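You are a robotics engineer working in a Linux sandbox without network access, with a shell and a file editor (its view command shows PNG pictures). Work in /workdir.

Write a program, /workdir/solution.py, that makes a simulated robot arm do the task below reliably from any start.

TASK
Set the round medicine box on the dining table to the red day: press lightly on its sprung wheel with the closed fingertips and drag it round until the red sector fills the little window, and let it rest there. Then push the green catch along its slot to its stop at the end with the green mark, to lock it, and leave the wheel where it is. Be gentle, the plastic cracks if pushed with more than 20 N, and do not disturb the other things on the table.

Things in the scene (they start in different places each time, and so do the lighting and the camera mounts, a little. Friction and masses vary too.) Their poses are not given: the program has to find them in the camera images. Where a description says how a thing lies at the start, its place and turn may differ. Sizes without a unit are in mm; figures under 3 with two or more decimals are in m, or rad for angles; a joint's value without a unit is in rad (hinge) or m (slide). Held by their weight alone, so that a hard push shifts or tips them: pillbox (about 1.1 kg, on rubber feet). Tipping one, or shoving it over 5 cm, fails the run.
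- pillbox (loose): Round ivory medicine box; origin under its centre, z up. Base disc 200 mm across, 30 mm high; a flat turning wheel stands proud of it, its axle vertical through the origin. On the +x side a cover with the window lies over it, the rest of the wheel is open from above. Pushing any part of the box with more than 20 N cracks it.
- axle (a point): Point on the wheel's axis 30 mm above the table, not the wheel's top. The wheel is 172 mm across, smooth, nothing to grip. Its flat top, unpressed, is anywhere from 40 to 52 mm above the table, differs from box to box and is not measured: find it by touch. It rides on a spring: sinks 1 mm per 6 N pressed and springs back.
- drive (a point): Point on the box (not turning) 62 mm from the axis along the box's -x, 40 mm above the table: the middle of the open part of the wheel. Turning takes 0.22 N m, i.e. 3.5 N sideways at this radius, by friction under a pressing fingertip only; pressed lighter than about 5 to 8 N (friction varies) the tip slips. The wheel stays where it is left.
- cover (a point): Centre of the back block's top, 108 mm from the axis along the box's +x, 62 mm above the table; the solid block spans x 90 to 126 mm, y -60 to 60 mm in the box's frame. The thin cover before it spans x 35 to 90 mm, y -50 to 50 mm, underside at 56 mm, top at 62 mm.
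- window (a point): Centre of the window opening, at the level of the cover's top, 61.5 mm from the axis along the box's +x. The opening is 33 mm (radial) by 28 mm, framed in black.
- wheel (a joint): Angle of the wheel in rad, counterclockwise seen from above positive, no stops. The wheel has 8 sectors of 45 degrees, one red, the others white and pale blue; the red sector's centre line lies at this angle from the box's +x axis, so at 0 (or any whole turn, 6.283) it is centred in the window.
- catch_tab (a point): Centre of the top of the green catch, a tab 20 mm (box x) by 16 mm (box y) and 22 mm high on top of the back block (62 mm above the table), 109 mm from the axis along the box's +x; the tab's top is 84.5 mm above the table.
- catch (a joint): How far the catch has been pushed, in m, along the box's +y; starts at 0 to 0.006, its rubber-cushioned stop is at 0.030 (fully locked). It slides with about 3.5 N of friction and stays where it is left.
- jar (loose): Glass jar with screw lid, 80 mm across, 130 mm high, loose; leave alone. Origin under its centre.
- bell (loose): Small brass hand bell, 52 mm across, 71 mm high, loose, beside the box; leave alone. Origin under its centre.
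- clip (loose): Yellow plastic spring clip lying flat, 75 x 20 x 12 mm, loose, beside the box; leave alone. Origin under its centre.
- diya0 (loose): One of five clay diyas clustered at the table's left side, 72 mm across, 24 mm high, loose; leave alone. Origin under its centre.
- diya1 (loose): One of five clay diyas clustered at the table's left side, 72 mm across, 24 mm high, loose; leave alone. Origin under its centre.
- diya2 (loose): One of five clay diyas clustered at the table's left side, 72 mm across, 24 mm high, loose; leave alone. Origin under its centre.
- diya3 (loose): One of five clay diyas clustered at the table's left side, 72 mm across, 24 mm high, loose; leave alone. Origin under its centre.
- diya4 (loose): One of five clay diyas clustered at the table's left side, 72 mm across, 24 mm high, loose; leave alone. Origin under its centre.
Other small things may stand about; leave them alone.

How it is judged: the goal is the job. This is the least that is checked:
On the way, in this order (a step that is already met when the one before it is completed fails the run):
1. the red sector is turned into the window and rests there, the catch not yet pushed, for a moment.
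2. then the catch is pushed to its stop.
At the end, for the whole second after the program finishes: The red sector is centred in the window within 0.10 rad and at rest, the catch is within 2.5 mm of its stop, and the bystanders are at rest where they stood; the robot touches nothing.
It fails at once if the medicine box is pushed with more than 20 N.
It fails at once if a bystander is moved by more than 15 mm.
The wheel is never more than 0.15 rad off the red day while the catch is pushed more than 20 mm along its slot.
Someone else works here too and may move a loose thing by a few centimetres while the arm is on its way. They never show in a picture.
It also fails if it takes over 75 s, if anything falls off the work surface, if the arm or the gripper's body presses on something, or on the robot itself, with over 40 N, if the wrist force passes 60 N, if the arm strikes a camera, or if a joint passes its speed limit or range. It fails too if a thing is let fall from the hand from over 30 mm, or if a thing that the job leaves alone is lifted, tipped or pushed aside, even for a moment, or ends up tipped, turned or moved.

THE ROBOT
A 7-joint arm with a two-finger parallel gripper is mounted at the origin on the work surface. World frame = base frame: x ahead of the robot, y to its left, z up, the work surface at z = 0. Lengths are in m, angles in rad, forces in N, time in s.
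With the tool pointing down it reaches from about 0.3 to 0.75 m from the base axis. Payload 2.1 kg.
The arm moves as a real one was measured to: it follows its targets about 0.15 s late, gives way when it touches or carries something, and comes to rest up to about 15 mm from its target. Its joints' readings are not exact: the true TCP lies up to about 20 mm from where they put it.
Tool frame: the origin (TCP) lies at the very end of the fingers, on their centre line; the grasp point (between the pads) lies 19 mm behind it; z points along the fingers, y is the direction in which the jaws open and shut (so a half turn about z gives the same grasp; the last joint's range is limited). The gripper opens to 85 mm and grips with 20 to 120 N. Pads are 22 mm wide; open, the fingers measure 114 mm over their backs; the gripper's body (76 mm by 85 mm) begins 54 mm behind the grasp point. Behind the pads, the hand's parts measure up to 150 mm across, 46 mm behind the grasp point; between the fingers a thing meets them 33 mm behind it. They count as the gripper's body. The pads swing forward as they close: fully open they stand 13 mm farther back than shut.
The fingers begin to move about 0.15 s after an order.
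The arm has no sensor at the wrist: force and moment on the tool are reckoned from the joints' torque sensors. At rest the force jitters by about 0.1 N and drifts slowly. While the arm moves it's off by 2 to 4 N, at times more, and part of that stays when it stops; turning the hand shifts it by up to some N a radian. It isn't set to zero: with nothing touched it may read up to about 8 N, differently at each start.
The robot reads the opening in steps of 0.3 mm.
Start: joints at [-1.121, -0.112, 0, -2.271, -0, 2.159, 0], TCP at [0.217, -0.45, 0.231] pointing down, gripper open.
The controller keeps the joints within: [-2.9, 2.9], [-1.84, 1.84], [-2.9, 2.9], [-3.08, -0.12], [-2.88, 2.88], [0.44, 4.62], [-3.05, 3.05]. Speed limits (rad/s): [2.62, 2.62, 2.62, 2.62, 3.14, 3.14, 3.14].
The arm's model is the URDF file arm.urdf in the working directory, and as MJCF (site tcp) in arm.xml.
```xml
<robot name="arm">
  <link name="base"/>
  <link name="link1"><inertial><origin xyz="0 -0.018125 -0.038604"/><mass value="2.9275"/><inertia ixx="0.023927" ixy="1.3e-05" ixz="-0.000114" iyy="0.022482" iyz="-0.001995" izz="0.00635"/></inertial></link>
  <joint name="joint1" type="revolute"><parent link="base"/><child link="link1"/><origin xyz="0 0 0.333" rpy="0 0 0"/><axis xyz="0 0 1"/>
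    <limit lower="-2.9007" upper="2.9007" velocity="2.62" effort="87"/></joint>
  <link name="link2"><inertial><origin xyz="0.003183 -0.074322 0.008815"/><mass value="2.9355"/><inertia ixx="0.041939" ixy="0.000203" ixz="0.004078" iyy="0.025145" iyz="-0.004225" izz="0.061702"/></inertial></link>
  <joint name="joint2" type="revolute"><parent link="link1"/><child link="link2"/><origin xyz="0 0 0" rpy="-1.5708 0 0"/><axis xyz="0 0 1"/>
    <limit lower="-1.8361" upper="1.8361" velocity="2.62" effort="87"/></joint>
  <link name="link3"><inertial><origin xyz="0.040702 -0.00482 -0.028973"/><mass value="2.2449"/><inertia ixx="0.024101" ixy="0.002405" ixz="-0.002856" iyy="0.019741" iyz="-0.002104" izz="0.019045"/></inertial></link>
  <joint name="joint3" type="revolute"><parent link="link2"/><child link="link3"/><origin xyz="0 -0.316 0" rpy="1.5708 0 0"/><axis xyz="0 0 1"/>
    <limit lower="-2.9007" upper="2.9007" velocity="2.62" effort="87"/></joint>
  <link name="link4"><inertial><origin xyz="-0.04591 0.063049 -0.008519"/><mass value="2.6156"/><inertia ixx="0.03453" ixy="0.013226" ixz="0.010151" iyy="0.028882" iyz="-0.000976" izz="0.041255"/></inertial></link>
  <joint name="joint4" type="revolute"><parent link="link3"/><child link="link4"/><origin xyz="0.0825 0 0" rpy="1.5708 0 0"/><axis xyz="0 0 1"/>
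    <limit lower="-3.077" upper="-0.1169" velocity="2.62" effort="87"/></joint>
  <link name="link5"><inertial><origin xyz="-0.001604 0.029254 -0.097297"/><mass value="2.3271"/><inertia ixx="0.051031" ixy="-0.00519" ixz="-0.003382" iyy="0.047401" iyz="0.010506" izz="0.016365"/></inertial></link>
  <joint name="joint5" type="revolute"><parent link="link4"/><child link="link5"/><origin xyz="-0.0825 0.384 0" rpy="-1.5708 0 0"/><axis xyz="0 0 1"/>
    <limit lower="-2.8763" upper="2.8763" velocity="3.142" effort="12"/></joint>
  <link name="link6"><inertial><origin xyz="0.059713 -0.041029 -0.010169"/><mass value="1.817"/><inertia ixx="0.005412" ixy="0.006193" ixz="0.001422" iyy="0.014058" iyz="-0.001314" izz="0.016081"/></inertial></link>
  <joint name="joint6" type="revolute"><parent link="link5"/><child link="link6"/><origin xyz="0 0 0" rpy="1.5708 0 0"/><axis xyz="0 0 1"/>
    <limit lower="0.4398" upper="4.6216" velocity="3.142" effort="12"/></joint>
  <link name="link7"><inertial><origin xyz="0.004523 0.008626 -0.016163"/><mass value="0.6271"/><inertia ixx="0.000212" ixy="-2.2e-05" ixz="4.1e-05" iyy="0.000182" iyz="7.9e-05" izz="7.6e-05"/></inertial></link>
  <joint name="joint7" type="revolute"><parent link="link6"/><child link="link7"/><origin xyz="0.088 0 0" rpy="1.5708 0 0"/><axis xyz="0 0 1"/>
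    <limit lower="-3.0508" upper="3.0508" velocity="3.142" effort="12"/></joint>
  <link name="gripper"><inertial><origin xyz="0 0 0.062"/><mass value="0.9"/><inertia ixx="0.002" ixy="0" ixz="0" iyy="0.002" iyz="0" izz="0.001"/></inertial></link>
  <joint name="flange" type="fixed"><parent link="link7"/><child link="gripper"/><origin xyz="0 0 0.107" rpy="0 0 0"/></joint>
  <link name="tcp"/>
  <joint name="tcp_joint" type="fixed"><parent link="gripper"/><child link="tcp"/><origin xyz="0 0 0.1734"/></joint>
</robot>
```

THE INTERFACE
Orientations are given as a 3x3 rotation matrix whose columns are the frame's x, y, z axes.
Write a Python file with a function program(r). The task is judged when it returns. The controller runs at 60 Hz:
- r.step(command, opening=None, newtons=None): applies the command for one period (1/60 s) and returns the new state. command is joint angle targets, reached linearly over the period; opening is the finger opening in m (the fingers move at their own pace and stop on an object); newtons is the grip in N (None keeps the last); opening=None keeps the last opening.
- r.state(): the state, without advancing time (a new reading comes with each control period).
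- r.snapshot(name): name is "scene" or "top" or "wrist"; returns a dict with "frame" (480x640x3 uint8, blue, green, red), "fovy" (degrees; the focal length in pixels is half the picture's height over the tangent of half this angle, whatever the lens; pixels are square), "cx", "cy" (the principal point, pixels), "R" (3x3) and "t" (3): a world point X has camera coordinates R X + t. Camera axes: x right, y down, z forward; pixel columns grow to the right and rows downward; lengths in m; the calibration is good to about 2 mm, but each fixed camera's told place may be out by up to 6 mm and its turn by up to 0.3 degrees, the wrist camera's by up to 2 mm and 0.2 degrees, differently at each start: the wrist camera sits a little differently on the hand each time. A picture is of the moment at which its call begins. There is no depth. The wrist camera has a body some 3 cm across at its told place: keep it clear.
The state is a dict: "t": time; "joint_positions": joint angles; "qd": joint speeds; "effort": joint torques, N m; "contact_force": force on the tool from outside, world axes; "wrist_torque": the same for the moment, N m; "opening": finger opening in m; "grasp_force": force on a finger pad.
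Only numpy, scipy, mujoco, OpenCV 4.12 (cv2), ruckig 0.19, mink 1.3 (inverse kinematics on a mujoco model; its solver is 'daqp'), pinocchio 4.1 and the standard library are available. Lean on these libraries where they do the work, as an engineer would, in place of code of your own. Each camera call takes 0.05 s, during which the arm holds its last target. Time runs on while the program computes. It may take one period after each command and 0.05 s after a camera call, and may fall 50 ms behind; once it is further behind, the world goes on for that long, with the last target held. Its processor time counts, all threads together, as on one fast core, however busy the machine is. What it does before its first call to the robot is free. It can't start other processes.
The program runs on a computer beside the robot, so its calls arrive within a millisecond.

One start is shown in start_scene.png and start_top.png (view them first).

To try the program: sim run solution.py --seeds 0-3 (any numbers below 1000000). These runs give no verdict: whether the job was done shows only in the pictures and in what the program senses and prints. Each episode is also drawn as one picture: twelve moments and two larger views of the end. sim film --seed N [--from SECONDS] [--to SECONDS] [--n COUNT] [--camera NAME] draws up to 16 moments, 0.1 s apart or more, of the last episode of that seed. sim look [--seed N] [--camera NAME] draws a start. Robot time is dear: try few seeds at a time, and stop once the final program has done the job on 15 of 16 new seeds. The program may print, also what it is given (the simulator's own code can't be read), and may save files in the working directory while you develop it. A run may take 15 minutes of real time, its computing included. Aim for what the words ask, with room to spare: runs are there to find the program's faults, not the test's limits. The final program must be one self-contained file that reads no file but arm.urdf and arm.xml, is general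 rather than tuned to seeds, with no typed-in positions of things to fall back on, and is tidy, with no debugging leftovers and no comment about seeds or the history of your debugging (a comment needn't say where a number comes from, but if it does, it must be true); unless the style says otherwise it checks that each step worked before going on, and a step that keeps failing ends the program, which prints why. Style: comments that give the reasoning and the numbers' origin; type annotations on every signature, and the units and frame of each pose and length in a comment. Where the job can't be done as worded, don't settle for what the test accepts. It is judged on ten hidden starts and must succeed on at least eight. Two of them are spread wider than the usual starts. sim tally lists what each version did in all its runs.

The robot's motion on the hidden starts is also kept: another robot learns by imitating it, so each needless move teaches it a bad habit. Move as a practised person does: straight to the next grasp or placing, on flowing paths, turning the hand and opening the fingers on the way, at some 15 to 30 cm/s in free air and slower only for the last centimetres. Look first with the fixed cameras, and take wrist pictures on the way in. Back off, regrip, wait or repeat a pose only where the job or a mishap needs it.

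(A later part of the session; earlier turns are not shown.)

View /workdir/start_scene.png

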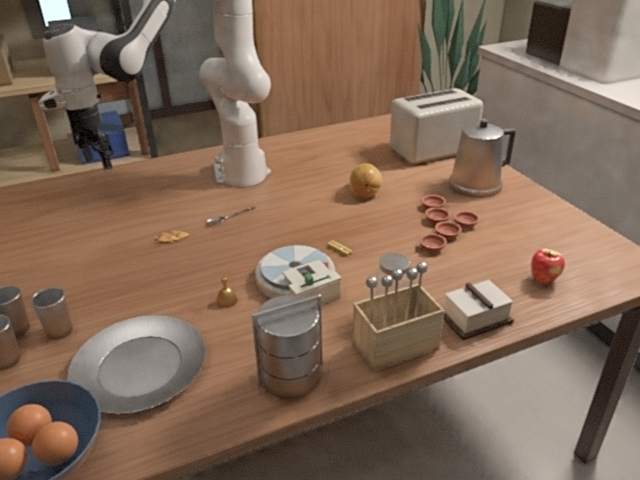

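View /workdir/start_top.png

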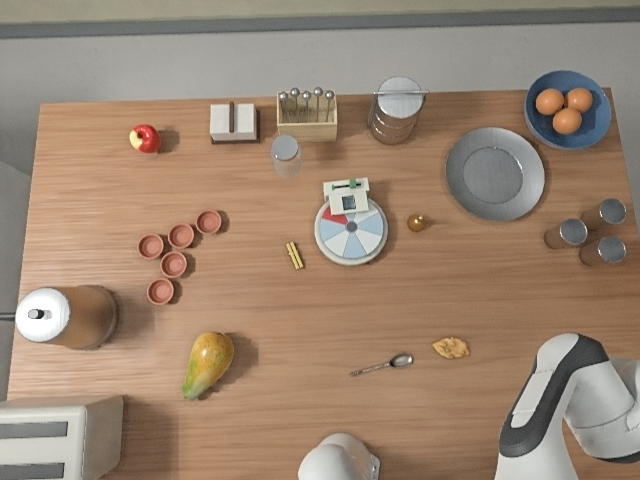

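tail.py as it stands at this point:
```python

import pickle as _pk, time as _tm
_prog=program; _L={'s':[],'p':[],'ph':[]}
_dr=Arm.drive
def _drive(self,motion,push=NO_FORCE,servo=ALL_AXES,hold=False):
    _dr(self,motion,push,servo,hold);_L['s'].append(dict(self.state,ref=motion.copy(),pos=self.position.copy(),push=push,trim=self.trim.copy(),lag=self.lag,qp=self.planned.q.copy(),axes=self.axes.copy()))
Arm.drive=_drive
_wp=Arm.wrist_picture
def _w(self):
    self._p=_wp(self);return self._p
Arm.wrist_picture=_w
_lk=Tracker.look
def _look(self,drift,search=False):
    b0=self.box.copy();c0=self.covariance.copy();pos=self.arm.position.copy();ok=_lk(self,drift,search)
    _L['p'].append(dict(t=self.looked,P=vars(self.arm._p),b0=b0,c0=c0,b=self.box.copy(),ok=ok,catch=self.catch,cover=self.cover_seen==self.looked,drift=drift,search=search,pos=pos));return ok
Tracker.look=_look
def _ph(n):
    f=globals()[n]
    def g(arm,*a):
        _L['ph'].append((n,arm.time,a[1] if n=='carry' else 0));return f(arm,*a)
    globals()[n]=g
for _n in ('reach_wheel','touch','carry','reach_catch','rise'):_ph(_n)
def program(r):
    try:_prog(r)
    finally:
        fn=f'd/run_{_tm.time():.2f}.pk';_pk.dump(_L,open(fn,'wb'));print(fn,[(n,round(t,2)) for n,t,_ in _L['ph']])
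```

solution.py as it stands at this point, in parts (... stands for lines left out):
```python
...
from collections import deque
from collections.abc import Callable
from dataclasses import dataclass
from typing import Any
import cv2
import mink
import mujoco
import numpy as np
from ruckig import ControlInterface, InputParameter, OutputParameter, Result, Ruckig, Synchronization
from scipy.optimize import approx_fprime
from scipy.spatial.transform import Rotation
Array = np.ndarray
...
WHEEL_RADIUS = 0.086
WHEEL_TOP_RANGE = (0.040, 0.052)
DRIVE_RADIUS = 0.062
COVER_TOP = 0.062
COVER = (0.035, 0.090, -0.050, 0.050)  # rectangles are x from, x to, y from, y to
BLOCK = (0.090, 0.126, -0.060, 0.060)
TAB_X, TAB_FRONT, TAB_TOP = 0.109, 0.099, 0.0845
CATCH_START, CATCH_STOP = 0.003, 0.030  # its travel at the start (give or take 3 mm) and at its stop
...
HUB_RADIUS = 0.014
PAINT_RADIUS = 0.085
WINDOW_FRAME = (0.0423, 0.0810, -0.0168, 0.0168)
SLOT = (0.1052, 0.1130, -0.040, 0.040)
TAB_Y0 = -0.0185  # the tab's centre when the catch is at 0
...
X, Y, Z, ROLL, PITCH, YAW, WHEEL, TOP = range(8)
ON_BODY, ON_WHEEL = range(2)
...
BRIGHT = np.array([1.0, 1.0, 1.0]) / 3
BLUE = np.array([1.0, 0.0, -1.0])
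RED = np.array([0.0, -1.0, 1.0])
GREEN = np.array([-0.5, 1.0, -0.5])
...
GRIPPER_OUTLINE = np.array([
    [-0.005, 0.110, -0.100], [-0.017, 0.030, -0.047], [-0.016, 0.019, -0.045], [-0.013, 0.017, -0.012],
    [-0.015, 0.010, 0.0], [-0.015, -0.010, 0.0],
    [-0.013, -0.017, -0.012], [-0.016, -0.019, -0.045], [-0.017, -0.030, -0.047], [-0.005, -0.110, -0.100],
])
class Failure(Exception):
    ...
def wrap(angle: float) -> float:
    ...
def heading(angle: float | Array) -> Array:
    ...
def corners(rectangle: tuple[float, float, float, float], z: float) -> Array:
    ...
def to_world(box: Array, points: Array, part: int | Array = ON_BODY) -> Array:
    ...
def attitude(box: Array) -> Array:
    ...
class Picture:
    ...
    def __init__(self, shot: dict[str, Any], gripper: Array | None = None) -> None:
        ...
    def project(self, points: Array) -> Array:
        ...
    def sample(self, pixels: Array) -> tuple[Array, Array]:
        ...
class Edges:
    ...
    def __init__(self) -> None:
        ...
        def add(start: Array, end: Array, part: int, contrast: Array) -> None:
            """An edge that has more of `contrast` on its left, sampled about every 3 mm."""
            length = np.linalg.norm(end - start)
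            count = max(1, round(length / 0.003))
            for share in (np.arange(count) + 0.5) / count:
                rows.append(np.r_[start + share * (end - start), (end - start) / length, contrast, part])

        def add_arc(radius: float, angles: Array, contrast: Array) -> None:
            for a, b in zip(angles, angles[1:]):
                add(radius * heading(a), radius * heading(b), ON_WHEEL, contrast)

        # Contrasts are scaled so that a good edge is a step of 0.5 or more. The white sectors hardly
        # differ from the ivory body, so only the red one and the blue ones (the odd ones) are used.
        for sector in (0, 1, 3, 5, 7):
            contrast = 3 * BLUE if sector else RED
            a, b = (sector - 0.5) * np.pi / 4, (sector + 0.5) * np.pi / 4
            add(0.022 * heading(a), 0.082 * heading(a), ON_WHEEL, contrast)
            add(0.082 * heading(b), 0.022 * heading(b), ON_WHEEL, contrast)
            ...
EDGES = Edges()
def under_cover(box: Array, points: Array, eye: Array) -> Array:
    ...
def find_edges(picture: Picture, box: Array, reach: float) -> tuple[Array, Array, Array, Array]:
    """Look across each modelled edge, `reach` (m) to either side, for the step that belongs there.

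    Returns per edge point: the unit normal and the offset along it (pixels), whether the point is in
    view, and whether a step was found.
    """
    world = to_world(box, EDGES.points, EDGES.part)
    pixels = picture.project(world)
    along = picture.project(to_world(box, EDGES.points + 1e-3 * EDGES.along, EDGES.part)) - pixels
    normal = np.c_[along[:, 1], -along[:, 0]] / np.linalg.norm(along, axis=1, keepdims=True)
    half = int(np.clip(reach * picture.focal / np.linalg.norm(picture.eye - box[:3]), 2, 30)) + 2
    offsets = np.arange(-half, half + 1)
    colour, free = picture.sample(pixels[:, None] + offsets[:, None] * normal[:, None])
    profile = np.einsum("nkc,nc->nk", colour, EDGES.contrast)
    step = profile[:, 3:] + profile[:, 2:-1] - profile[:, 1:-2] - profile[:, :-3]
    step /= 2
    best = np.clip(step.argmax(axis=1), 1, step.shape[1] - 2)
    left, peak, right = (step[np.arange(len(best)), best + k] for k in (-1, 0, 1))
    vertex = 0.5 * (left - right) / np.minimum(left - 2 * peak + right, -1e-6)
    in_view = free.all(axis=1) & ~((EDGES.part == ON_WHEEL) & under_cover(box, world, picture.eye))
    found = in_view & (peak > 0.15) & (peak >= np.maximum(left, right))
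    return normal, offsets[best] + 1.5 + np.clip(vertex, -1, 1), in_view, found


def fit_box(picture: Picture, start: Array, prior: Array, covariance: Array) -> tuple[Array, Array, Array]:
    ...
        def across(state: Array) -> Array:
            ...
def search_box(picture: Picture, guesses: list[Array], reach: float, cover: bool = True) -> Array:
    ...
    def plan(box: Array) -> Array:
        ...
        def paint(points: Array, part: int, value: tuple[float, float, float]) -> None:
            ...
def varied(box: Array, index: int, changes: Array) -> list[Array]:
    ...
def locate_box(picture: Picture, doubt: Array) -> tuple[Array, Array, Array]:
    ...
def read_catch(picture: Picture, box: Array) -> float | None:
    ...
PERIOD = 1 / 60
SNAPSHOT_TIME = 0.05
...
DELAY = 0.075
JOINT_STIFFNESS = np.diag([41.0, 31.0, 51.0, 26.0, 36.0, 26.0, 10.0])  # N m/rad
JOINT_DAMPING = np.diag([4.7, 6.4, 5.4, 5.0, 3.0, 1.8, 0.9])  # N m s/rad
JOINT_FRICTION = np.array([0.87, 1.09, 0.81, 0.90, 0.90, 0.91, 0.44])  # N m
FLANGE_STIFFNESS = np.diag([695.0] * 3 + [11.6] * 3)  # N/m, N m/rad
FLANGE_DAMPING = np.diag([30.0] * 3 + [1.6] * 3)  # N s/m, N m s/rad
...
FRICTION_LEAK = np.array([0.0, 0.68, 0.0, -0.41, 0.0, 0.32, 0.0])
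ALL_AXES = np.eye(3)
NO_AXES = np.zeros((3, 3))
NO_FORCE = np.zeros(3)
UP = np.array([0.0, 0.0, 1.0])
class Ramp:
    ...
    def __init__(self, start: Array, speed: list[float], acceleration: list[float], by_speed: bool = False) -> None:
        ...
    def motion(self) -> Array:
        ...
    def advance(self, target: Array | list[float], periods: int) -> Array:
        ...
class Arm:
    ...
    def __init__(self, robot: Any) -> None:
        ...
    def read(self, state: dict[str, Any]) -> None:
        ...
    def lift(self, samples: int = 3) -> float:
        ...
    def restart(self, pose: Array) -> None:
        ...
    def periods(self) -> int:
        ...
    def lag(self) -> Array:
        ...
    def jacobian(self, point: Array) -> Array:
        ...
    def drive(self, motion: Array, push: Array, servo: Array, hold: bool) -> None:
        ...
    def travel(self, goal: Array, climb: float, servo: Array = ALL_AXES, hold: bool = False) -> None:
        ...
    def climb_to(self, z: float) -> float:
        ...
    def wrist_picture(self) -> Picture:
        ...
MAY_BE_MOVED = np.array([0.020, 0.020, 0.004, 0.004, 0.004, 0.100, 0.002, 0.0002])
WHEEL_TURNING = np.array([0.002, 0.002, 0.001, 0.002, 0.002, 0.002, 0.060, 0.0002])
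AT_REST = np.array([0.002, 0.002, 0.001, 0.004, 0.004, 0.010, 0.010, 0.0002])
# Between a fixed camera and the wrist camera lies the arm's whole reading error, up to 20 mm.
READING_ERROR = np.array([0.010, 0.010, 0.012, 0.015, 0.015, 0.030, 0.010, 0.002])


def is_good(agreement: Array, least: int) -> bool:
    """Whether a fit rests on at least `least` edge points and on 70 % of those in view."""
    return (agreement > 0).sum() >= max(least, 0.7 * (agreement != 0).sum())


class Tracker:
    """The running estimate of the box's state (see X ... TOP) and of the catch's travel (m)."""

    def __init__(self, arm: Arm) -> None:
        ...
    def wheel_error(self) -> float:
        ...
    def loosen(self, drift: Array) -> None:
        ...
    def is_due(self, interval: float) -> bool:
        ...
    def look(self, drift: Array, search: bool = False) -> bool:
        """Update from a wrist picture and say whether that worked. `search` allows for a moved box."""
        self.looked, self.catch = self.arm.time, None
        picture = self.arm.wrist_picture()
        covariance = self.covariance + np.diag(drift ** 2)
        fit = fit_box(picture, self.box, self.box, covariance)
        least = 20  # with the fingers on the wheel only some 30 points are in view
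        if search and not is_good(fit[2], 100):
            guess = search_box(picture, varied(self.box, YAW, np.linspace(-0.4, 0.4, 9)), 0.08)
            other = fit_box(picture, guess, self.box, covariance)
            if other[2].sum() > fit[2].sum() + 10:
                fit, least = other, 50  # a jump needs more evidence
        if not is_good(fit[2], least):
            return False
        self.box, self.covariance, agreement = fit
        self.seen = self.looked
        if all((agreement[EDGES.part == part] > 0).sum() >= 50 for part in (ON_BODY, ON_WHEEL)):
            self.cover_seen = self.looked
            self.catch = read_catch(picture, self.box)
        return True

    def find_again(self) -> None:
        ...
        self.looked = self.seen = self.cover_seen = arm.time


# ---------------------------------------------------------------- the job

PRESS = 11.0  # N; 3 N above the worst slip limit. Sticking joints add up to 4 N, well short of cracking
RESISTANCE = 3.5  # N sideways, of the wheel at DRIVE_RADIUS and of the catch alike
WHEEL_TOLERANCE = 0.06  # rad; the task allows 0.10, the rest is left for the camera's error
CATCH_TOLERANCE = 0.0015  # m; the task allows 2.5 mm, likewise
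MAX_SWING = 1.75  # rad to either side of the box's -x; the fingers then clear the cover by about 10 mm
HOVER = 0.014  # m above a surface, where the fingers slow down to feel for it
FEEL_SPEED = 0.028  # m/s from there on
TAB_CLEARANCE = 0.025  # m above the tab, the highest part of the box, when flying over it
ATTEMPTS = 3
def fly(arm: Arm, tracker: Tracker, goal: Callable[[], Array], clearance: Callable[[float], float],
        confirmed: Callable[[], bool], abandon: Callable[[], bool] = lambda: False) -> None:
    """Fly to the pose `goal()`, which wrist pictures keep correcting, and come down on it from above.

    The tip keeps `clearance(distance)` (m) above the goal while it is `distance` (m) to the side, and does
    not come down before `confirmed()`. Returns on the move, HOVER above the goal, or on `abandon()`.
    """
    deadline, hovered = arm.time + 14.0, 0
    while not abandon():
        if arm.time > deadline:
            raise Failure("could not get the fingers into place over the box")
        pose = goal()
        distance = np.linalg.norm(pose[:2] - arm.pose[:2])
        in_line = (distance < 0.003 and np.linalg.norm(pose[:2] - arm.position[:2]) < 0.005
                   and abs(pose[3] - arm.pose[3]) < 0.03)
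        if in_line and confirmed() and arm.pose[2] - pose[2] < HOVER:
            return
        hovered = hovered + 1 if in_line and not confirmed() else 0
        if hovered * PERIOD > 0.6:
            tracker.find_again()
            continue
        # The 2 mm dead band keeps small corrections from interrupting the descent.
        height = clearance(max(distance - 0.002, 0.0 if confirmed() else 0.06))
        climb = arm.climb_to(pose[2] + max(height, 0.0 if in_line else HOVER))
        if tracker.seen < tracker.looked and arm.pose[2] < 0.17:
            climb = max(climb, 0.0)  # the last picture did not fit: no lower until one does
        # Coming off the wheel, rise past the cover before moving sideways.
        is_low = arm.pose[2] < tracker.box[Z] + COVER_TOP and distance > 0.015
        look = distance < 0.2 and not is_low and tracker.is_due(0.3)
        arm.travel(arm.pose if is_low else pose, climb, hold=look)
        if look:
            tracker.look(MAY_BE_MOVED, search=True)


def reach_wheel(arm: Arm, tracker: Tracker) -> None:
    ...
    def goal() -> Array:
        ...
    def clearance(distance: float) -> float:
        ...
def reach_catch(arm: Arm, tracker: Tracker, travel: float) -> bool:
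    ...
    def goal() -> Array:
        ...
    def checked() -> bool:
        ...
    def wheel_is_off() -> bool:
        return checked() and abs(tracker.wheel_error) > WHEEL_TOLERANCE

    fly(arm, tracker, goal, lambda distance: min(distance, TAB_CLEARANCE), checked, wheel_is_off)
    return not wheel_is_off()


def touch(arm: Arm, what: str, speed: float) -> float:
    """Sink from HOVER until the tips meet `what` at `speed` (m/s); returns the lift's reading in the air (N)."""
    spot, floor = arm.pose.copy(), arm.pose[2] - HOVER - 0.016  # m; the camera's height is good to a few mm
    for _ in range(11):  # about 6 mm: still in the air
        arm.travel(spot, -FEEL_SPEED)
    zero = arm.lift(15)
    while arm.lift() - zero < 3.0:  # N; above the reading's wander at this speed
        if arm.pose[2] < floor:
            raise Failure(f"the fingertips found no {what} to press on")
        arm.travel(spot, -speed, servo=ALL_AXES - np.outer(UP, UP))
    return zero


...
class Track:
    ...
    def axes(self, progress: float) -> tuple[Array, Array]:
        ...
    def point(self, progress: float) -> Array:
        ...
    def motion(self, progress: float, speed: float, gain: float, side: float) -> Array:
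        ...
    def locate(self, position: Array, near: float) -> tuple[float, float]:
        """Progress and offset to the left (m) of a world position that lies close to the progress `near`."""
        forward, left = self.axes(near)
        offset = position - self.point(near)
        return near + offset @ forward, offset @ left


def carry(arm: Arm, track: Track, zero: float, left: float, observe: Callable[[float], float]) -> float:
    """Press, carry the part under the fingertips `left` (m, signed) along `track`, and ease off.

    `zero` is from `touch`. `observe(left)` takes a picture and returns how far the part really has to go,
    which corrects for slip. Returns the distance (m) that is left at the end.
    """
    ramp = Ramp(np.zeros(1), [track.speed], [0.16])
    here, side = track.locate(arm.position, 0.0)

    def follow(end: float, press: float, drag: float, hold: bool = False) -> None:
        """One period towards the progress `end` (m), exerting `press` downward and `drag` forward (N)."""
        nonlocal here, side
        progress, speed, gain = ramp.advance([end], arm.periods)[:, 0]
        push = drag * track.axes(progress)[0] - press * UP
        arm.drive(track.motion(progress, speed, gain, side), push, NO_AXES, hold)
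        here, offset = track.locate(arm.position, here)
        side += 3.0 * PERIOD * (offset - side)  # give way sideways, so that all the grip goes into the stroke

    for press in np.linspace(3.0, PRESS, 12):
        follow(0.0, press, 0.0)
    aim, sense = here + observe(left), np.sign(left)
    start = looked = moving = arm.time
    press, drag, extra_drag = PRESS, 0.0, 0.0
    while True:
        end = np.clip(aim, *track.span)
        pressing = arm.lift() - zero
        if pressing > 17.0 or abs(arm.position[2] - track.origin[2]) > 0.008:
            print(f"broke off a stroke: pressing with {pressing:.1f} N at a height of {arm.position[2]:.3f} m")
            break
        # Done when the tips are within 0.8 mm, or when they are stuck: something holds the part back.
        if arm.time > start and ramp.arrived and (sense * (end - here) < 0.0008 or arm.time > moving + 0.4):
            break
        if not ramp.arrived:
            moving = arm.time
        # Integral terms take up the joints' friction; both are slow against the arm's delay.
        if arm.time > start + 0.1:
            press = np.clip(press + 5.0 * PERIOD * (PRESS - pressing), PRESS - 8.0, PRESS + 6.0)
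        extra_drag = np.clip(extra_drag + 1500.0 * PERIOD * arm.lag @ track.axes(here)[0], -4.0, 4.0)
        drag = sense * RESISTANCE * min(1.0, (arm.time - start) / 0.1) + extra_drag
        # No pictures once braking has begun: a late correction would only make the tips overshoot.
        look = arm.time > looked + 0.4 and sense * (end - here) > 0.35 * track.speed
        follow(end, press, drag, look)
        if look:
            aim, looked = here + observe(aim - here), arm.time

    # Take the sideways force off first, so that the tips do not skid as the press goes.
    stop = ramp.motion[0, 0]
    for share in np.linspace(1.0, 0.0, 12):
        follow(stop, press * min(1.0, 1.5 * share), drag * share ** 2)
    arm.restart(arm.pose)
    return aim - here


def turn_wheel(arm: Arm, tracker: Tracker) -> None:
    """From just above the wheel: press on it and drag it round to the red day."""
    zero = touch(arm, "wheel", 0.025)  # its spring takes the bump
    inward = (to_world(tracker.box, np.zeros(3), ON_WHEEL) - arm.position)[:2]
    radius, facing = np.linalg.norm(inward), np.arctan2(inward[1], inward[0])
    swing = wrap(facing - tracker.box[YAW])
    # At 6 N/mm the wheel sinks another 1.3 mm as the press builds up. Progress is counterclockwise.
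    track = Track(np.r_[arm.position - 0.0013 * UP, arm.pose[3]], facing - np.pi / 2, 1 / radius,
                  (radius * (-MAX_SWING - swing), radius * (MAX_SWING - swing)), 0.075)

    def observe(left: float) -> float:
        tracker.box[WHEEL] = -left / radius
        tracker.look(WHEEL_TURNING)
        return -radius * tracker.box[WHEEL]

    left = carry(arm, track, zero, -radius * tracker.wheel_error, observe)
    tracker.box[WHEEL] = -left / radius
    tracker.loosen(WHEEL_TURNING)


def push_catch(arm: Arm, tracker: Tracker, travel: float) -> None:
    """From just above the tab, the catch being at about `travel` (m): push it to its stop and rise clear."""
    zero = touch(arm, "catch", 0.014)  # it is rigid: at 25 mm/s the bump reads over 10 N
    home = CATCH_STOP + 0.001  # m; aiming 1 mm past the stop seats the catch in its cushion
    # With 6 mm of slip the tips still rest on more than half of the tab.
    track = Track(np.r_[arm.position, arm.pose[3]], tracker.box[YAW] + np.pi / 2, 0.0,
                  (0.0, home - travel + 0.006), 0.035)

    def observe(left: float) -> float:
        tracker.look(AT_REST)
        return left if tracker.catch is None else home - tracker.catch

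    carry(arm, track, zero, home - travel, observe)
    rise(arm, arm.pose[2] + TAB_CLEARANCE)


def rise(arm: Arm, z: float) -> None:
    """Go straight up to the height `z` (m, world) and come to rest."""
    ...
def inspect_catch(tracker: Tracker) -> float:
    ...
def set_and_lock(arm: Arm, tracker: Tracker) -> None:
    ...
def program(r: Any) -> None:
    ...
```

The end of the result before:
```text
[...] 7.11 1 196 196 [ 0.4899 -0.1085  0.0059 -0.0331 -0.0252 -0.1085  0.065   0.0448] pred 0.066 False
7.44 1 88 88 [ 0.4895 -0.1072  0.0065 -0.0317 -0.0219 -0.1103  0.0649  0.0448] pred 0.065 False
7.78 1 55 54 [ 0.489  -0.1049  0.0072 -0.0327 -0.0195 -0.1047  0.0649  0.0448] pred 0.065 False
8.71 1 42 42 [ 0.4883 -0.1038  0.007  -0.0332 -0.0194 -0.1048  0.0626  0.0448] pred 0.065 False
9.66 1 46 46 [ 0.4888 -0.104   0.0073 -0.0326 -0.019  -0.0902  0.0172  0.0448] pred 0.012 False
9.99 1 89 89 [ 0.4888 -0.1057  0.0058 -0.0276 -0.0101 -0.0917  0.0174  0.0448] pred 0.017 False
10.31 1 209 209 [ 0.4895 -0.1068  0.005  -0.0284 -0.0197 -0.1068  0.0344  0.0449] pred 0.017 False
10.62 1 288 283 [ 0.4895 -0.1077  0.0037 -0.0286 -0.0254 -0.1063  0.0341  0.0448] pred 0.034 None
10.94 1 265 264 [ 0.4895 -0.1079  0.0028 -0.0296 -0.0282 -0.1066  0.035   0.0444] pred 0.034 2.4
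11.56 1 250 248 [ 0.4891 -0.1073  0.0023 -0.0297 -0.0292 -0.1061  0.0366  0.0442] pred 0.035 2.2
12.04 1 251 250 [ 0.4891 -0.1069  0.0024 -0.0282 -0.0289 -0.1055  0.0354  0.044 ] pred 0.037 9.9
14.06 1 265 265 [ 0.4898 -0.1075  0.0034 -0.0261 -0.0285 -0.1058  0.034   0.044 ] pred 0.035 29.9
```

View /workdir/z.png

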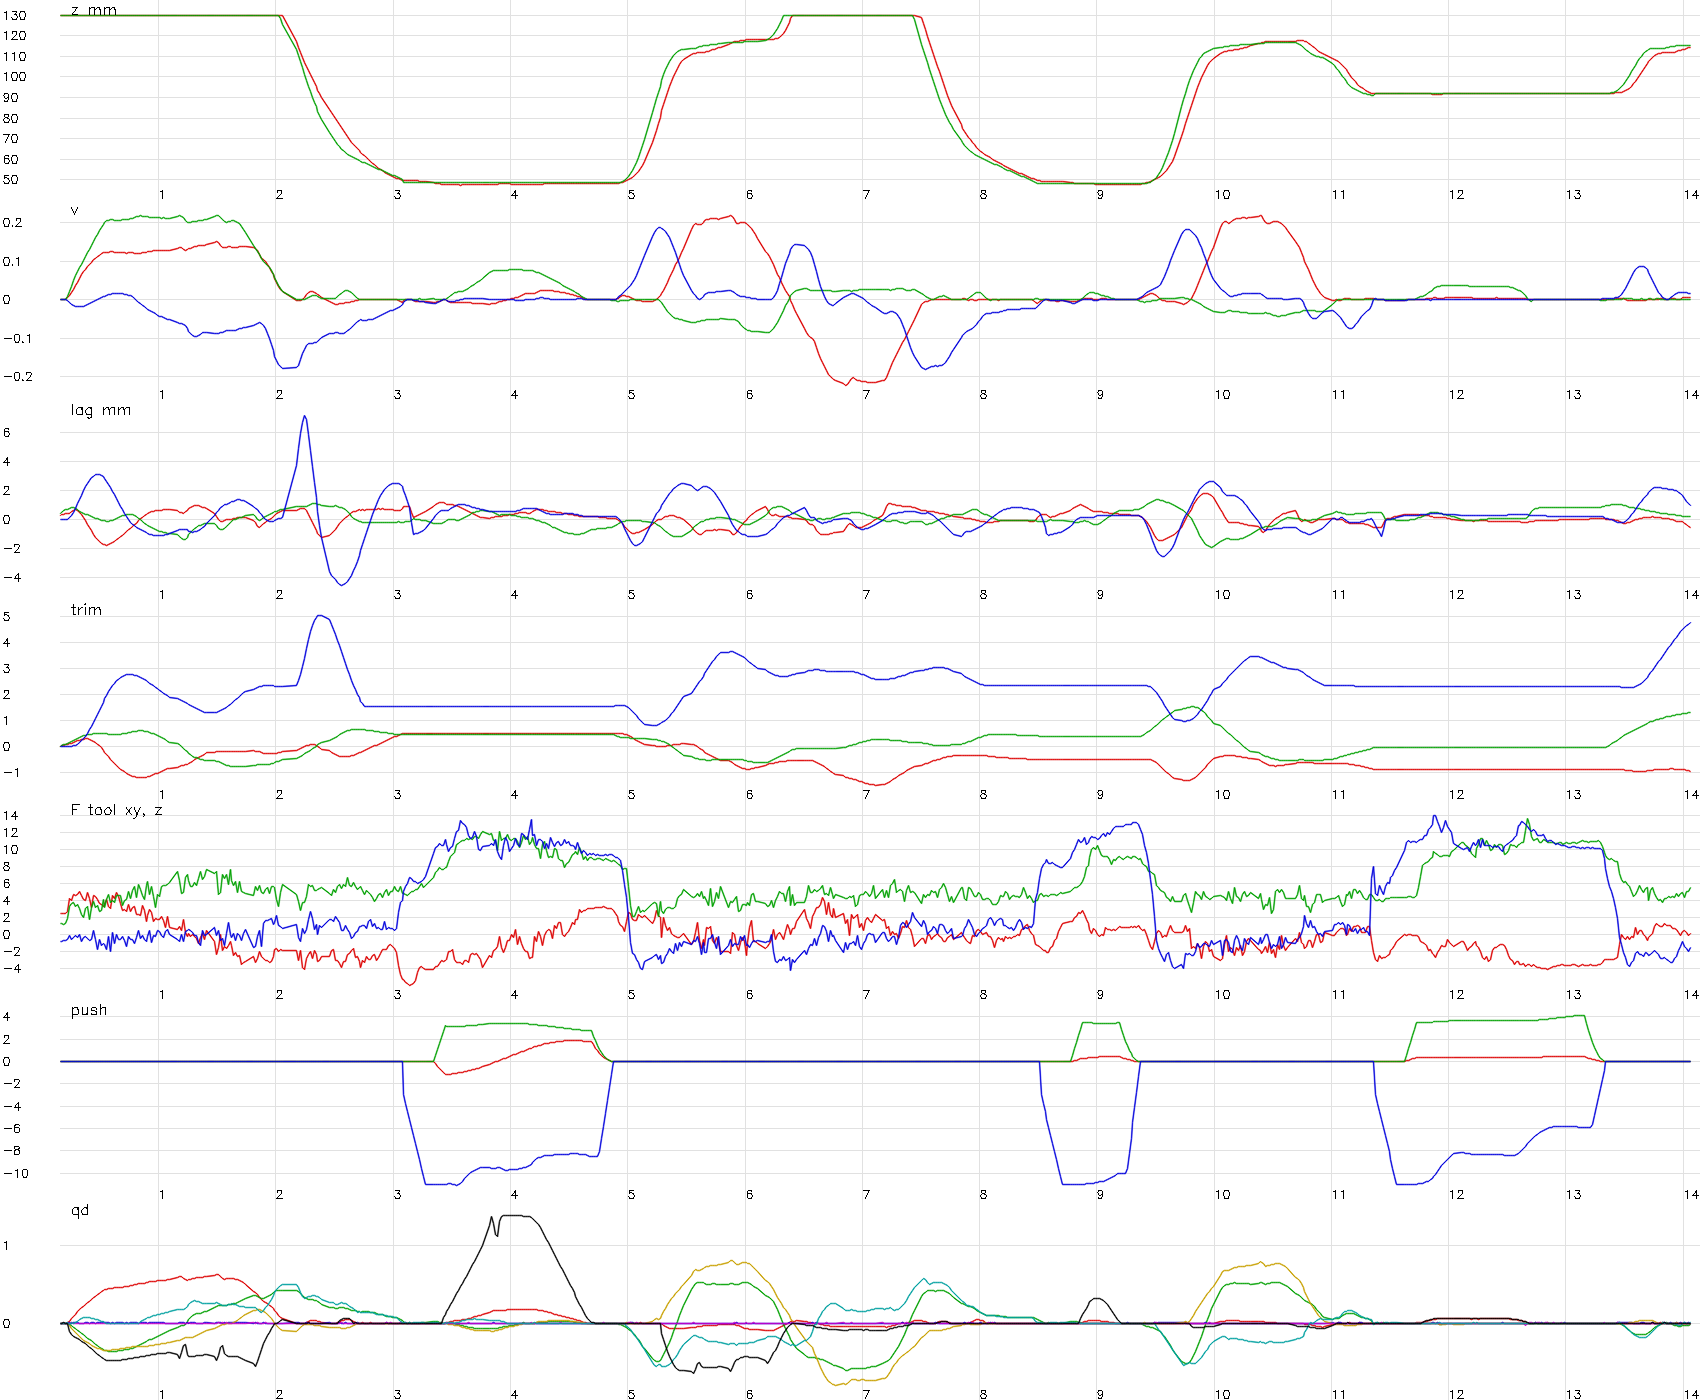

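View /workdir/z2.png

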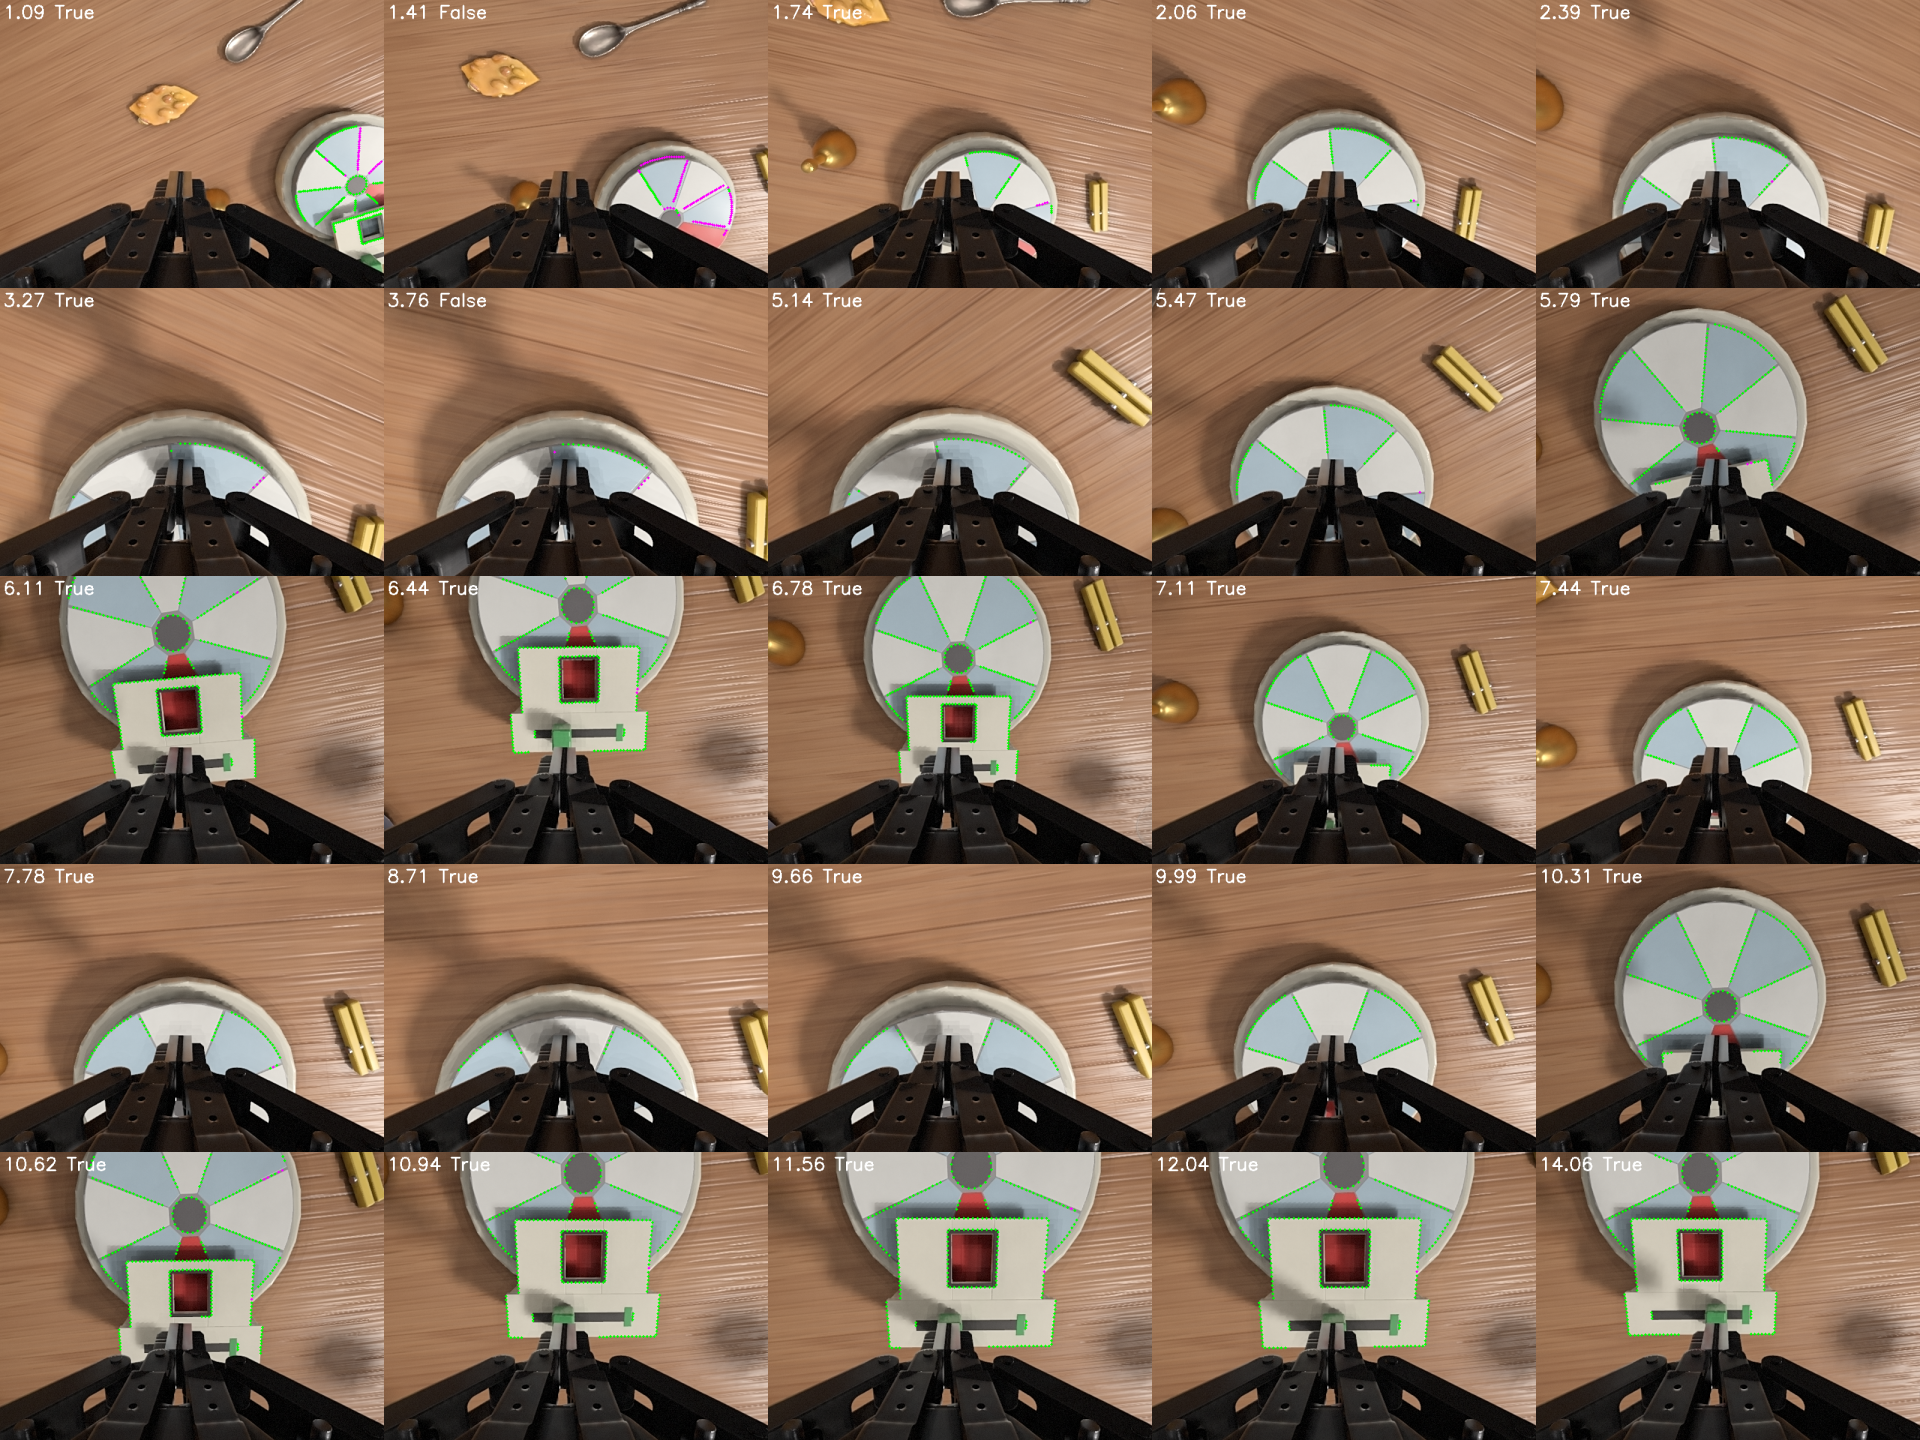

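```bash
cd /workdir; cat > replay.py <<'E'
import sys,glob,pickle,types,numpy as np,cv2
def mod(reps):
    s=open('solution.py').read()
    for a,b in reps:
        assert s.count(a)==1,a
        s=s.replace(a,b)
    m=types.ModuleType('m');sys.modules['m']=m;exec(s,m.__dict__);return m
Ls=[pickle.load(open(f,'rb')) for f in sorted(glob.glob('d/run_*'))[4:]]
def pic(M,p):
    P=M.Picture.__new__(M.Picture);P.__dict__.update(p['P']);return P
def test(M):
    sh=[]
    for L in Ls:
        S=L['s'];t=np.array([s['t'] for s in S]);o=[];c0,c1=L['ph'][2][1],L['ph'][3][1]
        fin=[p for p in L['p'] if p['t']>c1 and p['cover']][1]['b'];yaw=lambda x:(lambda a:np.arctan2(a[1,0],a[0,0]))(S[np.argmin(abs(t-x))]['axes'])
        ini=[p for p in L['p'] if p['t']<c0][-1]['b']
        for p in L['p']:
            b,C,ag=M.fit_box(pic(M,p),p['b0'],p['b0'],p['c0']+np.diag(p['drift']**2))
            if p['ok']:sh.append((ag>0).sum()/max(1,(ag!=0).sum()))
            if c0<p['t']<c1:o.append(f"{(ag>0).sum()}/{(ag!=0).sum()} {M.wrap(b[5]+b[6]-yaw(p['t'])-(ini[5]+ini[6]-yaw(c0))):+.3f} d{b[6]-p['b0'][6]:+.3f}")
        print(f"{M.wrap(ini[6]):+.2f}",' | '.join(o),f"end rel {M.wrap(fin[5]+fin[6]-yaw(c1-.2)-(ini[5]+ini[6]-yaw(c0))):+.3f} final {M.wrap(fin[6]):+.3f} dyaw {fin[5]-ini[5]:+.3f}")
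    print(np.percentile(sh,[0,5,25,50]).round(2))
if __name__=='__main__':
    test(mod([]))
    test(mod([('peak > 0.15','peak > 0.06')]))
    test(mod([('peak > 0.15','peak > 0.06'),('0.022 * heading(a), 0.082','0.022 * heading(a), 0.084'),('0.082 * heading(b)','0.084 * heading(b)'),('length / 0.003','length / 0.002')]))
E
python replay.py
```

```text
+2.22 25/27 +0.007 d+0.006 | 25/26 +0.036 d+0.018 | 25/27 +0.044 d+0.006 | 26/27 +0.041 d-0.002 | 26/26 +0.031 d-0.012 end rel +0.000 final -0.017 dyaw -0.008
+1.15 20/24 -0.000 d-0.001 | 19/23 +0.018 d+0.001 | 23/25 +0.047 d+0.031 end rel +0.068 final +0.040 dyaw -0.009
-2.61 33/34 +0.005 d+0.006 | 32/33 -0.033 d-0.032 | 33/33 -0.048 d-0.002 | 33/33 -0.046 d+0.004 | 32/32 -0.039 d+0.006 end rel -0.017 final +0.010 dyaw -0.005
-2.66 35/37 -0.001 d-0.000 | 36/36 -0.049 d-0.021 | 35/35 -0.034 d+0.018 | 32/33 -0.009 d+0.023 | 32/33 -0.007 d+0.000 end rel +0.011 final +0.009 dyaw -0.011
+0.96 21/25 -0.007 d-0.007 | 19/23 +0.011 d+0.000 end rel +0.053 final +0.065 dyaw -0.011
-0.76 30/32 -0.000 d-0.000 | 28/29 -0.054 d-0.024 end rel -0.023 final +0.000 dyaw +0.003
+2.16 27/29 +0.001 d+0.001 | 27/28 +0.035 d+0.022 | 27/28 +0.038 d+0.002 | 28/28 +0.040 d-0.008 end rel -0.013 final -0.033 dyaw -0.005
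[0.12 0.45 0.94 0.97]
+2.22 26/27 -0.001 d-0.002 | 26/26 +0.034 d+0.016 | 26/27 +0.039 d+0.001 | 26/27 +0.041 d-0.002 | 26/26 +0.031 d-0.012 end rel +0.000 final -0.017 dyaw -0.008
+1.15 24/24 +0.003 d+0.003 | 25/25 +0.040 d+0.023 | 25/25 +0.048 d+0.032 end rel +0.068 final +0.040 dyaw -0.009
-2.61 33/34 +0.005 d+0.006 | 32/33 -0.033 d-0.032 | 33/33 -0.048 d-0.002 | 33/33 -0.046 d+0.004 | 32/32 -0.039 d+0.006 end rel -0.017 final +0.010 dyaw -0.005
-2.66 37/37 -0.001 d-0.000 | 36/36 -0.049 d-0.021 | 35/35 -0.034 d+0.018 | 32/33 -0.009 d+0.023 | 32/33 -0.005 d+0.002 end rel +0.011 final +0.009 dyaw -0.011
+0.96 24/24 -0.002 d-0.002 | 23/23 +0.041 d+0.030 end rel +0.053 final +0.065 dyaw -0.011
-0.76 30/32 -0.000 d-0.000 | 28/29 -0.054 d-0.024 end rel -0.023 final +0.000 dyaw +0.003
+2.16 27/29 +0.001 d+0.001 | 27/28 +0.036 d+0.023 | 27/28 +0.038 d+0.002 | 28/28 +0.040 d-0.008 end rel -0.013 final -0.033 dyaw -0.005
[0.16 0.46 0.96 0.99]
+2.22 53/55 -0.000 d-0.001 | 53/55 +0.032 d+0.014 | 53/55 +0.041 d+0.002 | 54/55 +0.042 d-0.001 | 50/53 +0.034 d-0.009 end rel +0.000 final -0.017 dyaw -0.008
+1.15 47/47 +0.001 d+0.002 | 47/48 +0.044 d+0.028 | 48/48 +0.048 d+0.032 end rel +0.068 final +0.040 dyaw -0.009
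-2.61 64/67 +0.005 d+0.006 | 66/68 -0.029 d-0.028 | 66/68 -0.049 d-0.003 | 65/66 -0.046 d+0.004 | 67/67 -0.038 d+0.009 end rel -0.017 final +0.010 dyaw -0.005
-2.66 72/74 -0.002 d+0.000 | 72/72 -0.052 d-0.024 | 69/69 -0.037 d+0.016 | 64/67 -0.008 d+0.024 | 64/67 -0.005 d+0.002 end rel +0.011 final +0.009 dyaw -0.011
+0.96 50/50 -0.002 d-0.000 | 47/47 +0.036 d+0.026 end rel +0.053 final +0.065 dyaw -0.011
-0.76 61/65 +0.002 d+0.001 | 55/58 -0.051 d-0.022 end rel -0.023 final +0.000 dyaw +0.003
+2.16 53/57 +0.001 d+0.001 | 55/58 +0.036 d+0.023 | 58/58 +0.042 d+0.005 | 56/56 +0.044 d-0.005 end rel -0.013 final -0.033 dyaw -0.005
[0.17 0.47 0.96 0.99]
```

```bash
cd /workdir; python - <<'E'
s=open('solution.py').read()
def rep(a,b):
    global s
    assert s.count(a)==1,a
    s=s.replace(a,b)
def between(a,b,new):
    global s
    i=s.index(a);j=s.index(b,i) if b else len(s);s=s[:i]+new+s[j:]
rep("(peak > 0.15) & (peak >= np.maximum(left, right))","(peak > 0.06) & (peak >= np.maximum(left, right))  # low, as glare washes the colours out")
rep("0.082 * heading(a)","0.083 * heading(a)");rep("0.082 * heading(b)","0.083 * heading(b)")
rep("least = 20  # with the fingers on the wheel only some 30 points are in view","least = 16  # with the fingers on the wheel only some 25 points are in view")
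rep("if search and not is_good(fit[2], 100):","if search and not is_good(fit[2], 40, 0.85):")
rep("fit, least = other, 50","fit, least = other, 40")
rep('''least: int) -> bool:
    """Whether a fit rests on at least `least` edge points and on 70 % of those in view."""
    return (agreement > 0).sum() >= max(least, 0.7 *''','''least: int, share: float = 0.7) -> bool:
    """Whether a fit rests on at least `least` edge points and on this `share` of those in view."""
    return (agreement > 0).sum() >= max(least, share *''')
rep("""        climb = arm.climb_to(pose[2] + max(height, 0.0 if in_line else HOVER))
""","""        # Easing towards a point 6 mm short of HOVER brings the tip through it at about FEEL_SPEED.
        climb = arm.climb_to(pose[2] + max(height, HOVER - 0.006 if in_line else HOVER))
""")
between("def touch(","    zero = arm.lift(15)",'''def touch(arm: Arm, box: Array, level: float, speed: float) -> float:
    """Sink onto the box's surface at the height `level` (m, box frame), meeting it at `speed` (m/s).

    Returns what the lift reads just before, in the air (N).
    """
    spot = arm.pose.copy()
    surface = spot[2] - ((spot[:3] - box[:3]) @ attitude(box)[:, 2] - level)  # m, world; good to a few mm
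    while arm.pose[2] > surface + 0.006:
        arm.travel(spot, -FEEL_SPEED)
''')
rep("""        if arm.pose[2] < floor:
            raise Failure(f"the fingertips found no {what} to press on")""","""        if arm.pose[2] < surface - 0.016:
            raise Failure("the fingertips felt nothing where the camera showed the box")""")
rep('touch(arm, "wheel", 0.025)','touch(arm, tracker.box, tracker.box[TOP], 0.025)')
rep('touch(arm, "catch", 0.014)  # it is rigid','touch(arm, tracker.box, TAB_TOP, 0.014)  # the tab is rigid')
between("def carry(","def turn_wheel",'''class Stroke:
    """Presses the fingertips on a part of the box and carries it along a track by friction."""

    def __init__(self, arm: Arm, track: Track, zero: float, observe: Callable[[float], float]) -> None:
        """`zero` is from `touch`. `observe(left)` takes a picture and returns how far the part really has
        to go (m, signed), given how far it would have to without slip."""
        self.arm, self.track, self.zero, self.observe = arm, track, zero, observe
        self.ramp = Ramp(np.zeros(1), [track.speed], [0.16])
        self.here, self.side = track.locate(arm.position, 0.0)  # m: the tips' progress, the reference's offset
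        self.press, self.drag = PRESS, 0.0  # N asked of the arm, downward and forward

    def follow(self, end: float, press: float, drag: float, hold: bool = False) -> None:
        """One period towards the progress `end` (m), exerting `press` downward and `drag` forward (N)."""
        progress, speed, gain = self.ramp.advance([end], self.arm.periods)[:, 0]
        push = drag * self.track.axes(progress)[0] - press * UP
        self.arm.drive(self.track.motion(progress, speed, gain, self.side), push, NO_AXES, hold)
        self.here, offset = self.track.locate(self.arm.position, self.here)
        self.side += 3.0 * PERIOD * (offset - self.side)  # give way sideways: all the grip goes into the stroke

    def slide(self, left: float) -> tuple[float, bool]:
        """Move the part by `left` (m, signed). Returns what is left, and whether the contact stayed sound."""
        arm, track = self.arm, self.track
        aim, sense, extra_drag = self.here + left, np.sign(left), 0.0
        start = looked = moved = arm.time
        while True:
            end = np.clip(aim, *track.span)
            to_go, pressing = sense * (end - self.here), arm.lift() - self.zero
            if pressing > 17.0 or abs(arm.position[2] - track.origin[2]) > 0.008:
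                print(f"broke off a stroke: pressing with {pressing:.1f} N at a height of {arm.position[2]:.3f} m")
                return aim - self.here, False
            if arm.time == start or not self.ramp.arrived:
                moved = arm.time
            elif to_go < 0.0008 or arm.time > moved + 0.2:  # there, or held back as the catch is by its stop
                return aim - self.here, True
            # Integral terms take up the joints' friction; both are slow against the arm's delay.
            if arm.time > start + 0.1:
                self.press = np.clip(self.press + 5.0 * PERIOD * (PRESS - pressing), PRESS - 8.0, PRESS + 6.0)
            extra_drag = np.clip(extra_drag + 1500.0 * PERIOD * arm.lag @ track.axes(self.here)[0], -4.0, 4.0)
            self.drag += np.clip(sense * RESISTANCE + extra_drag - self.drag, -0.6, 0.6)  # builds up in 0.1 s
            # No pictures once braking has begun: a late correction would only make the tips overshoot.
            look = arm.time > looked + 0.35 and to_go > 0.3 * track.speed
            self.follow(end, self.press, self.drag, look)
            if look:
                aim, looked = self.here + self.observe(aim - self.here), arm.time

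    def run(self, left: float) -> float:
        """Press, move the part by `left` (m, signed) and ease off; returns what is left then."""
        for press in np.linspace(3.0, PRESS, 12):
            self.follow(0.0, press, 0.0)
        left = self.observe(left)
        # Check before letting go: a nudge now saves a second stroke.
        for _ in range(ATTEMPTS):
            left, is_sound = self.slide(left)
            if not is_sound:
                break
            left = self.observe(left)
            if abs(left) < STROKE_TOLERANCE:
                break
        # Take the sideways force off first, so that the tips do not skid as the press goes.
        stop = self.ramp.motion[0, 0]
        for share in np.linspace(1.0, 0.0, 12):
            self.follow(stop, self.press * min(1.0, 1.5 * share), self.drag * share ** 2)
        self.arm.restart(self.arm.pose)
        return left


''')
rep("left = carry(arm, track, zero, -radius * tracker.wheel_error, observe)","left = Stroke(arm, track, zero, observe).run(-radius * tracker.wheel_error)")
rep("carry(arm, track, zero, home - travel, observe)","Stroke(arm, track, zero, observe).run(home - travel)")
rep("WHEEL_TOLERANCE = 0.06 ","STROKE_TOLERANCE = 0.002  # m at the fingertips, or 0.03 rad of the wheel\nWHEEL_TOLERANCE = 0.06 ")
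open('solution.py','w').write(s)
E
sed -i "s/'touch','carry',/'touch',/" tail.py
cat >> tail.py <<'E'
_run=Stroke.run
def _r(self,left):
    _L['ph'].append(('carry',self.arm.time,self.zero));return _run(self,left)
Stroke.run=_r
E
cat > shift.py <<'E'
# offline: corrupt the estimate as if the box had been moved, and see whether one logged picture recovers it
from replay import *
import time
M=mod([]);rng=np.random.default_rng(0);res={}
for L in Ls:
  for p in L['p']:
    if not(p['ok'] and p['search']):continue
    P=pic(M,p);n=M.find_edges(P,p['b'],.002)[2].sum();key=0 if n<45 else 45 if n<80 else 80 if n<150 else 150
    for _ in range(3):
        T=M.Tracker.__new__(M.Tracker);T.arm=types.SimpleNamespace(time=1.,wrist_picture=lambda:P);a=rng.uniform(0,7);T.box=p['b'].copy();T.box[:2]+=rng.uniform(.015,.065)*np.array([np.cos(a),np.sin(a)]);T.box[5]+=rng.uniform(-.3,.3);T.covariance=p['c0']
        ok=T.look(M.MAY_BE_MOVED,True);e=T.box-p['b'];r='miss' if not ok else 'right' if np.linalg.norm(e[:2])<.004 and abs(e[5])<.06 else 'WRONG'
        if r=='WRONG':print(n,e[[0,1,2,5,6]].round(3))
        res.setdefault(key,{}).setdefault(r,0);res[key][r]+=1
print(res)
E
python shift.py
```

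```text
41 [ 0.    -0.    -0.001  0.076 -0.073]
42 [ 0.    -0.     0.    -0.06   0.058]
233 [-0.004 -0.     0.012  0.083 -0.083]
{80: {'right': 31, 'miss': 2}, 150: {'right': 119, 'WRONG': 1}, 45: {'right': 41, 'miss': 10}, 0: {'miss': 23, 'right': 8, 'WRONG': 2}}
```

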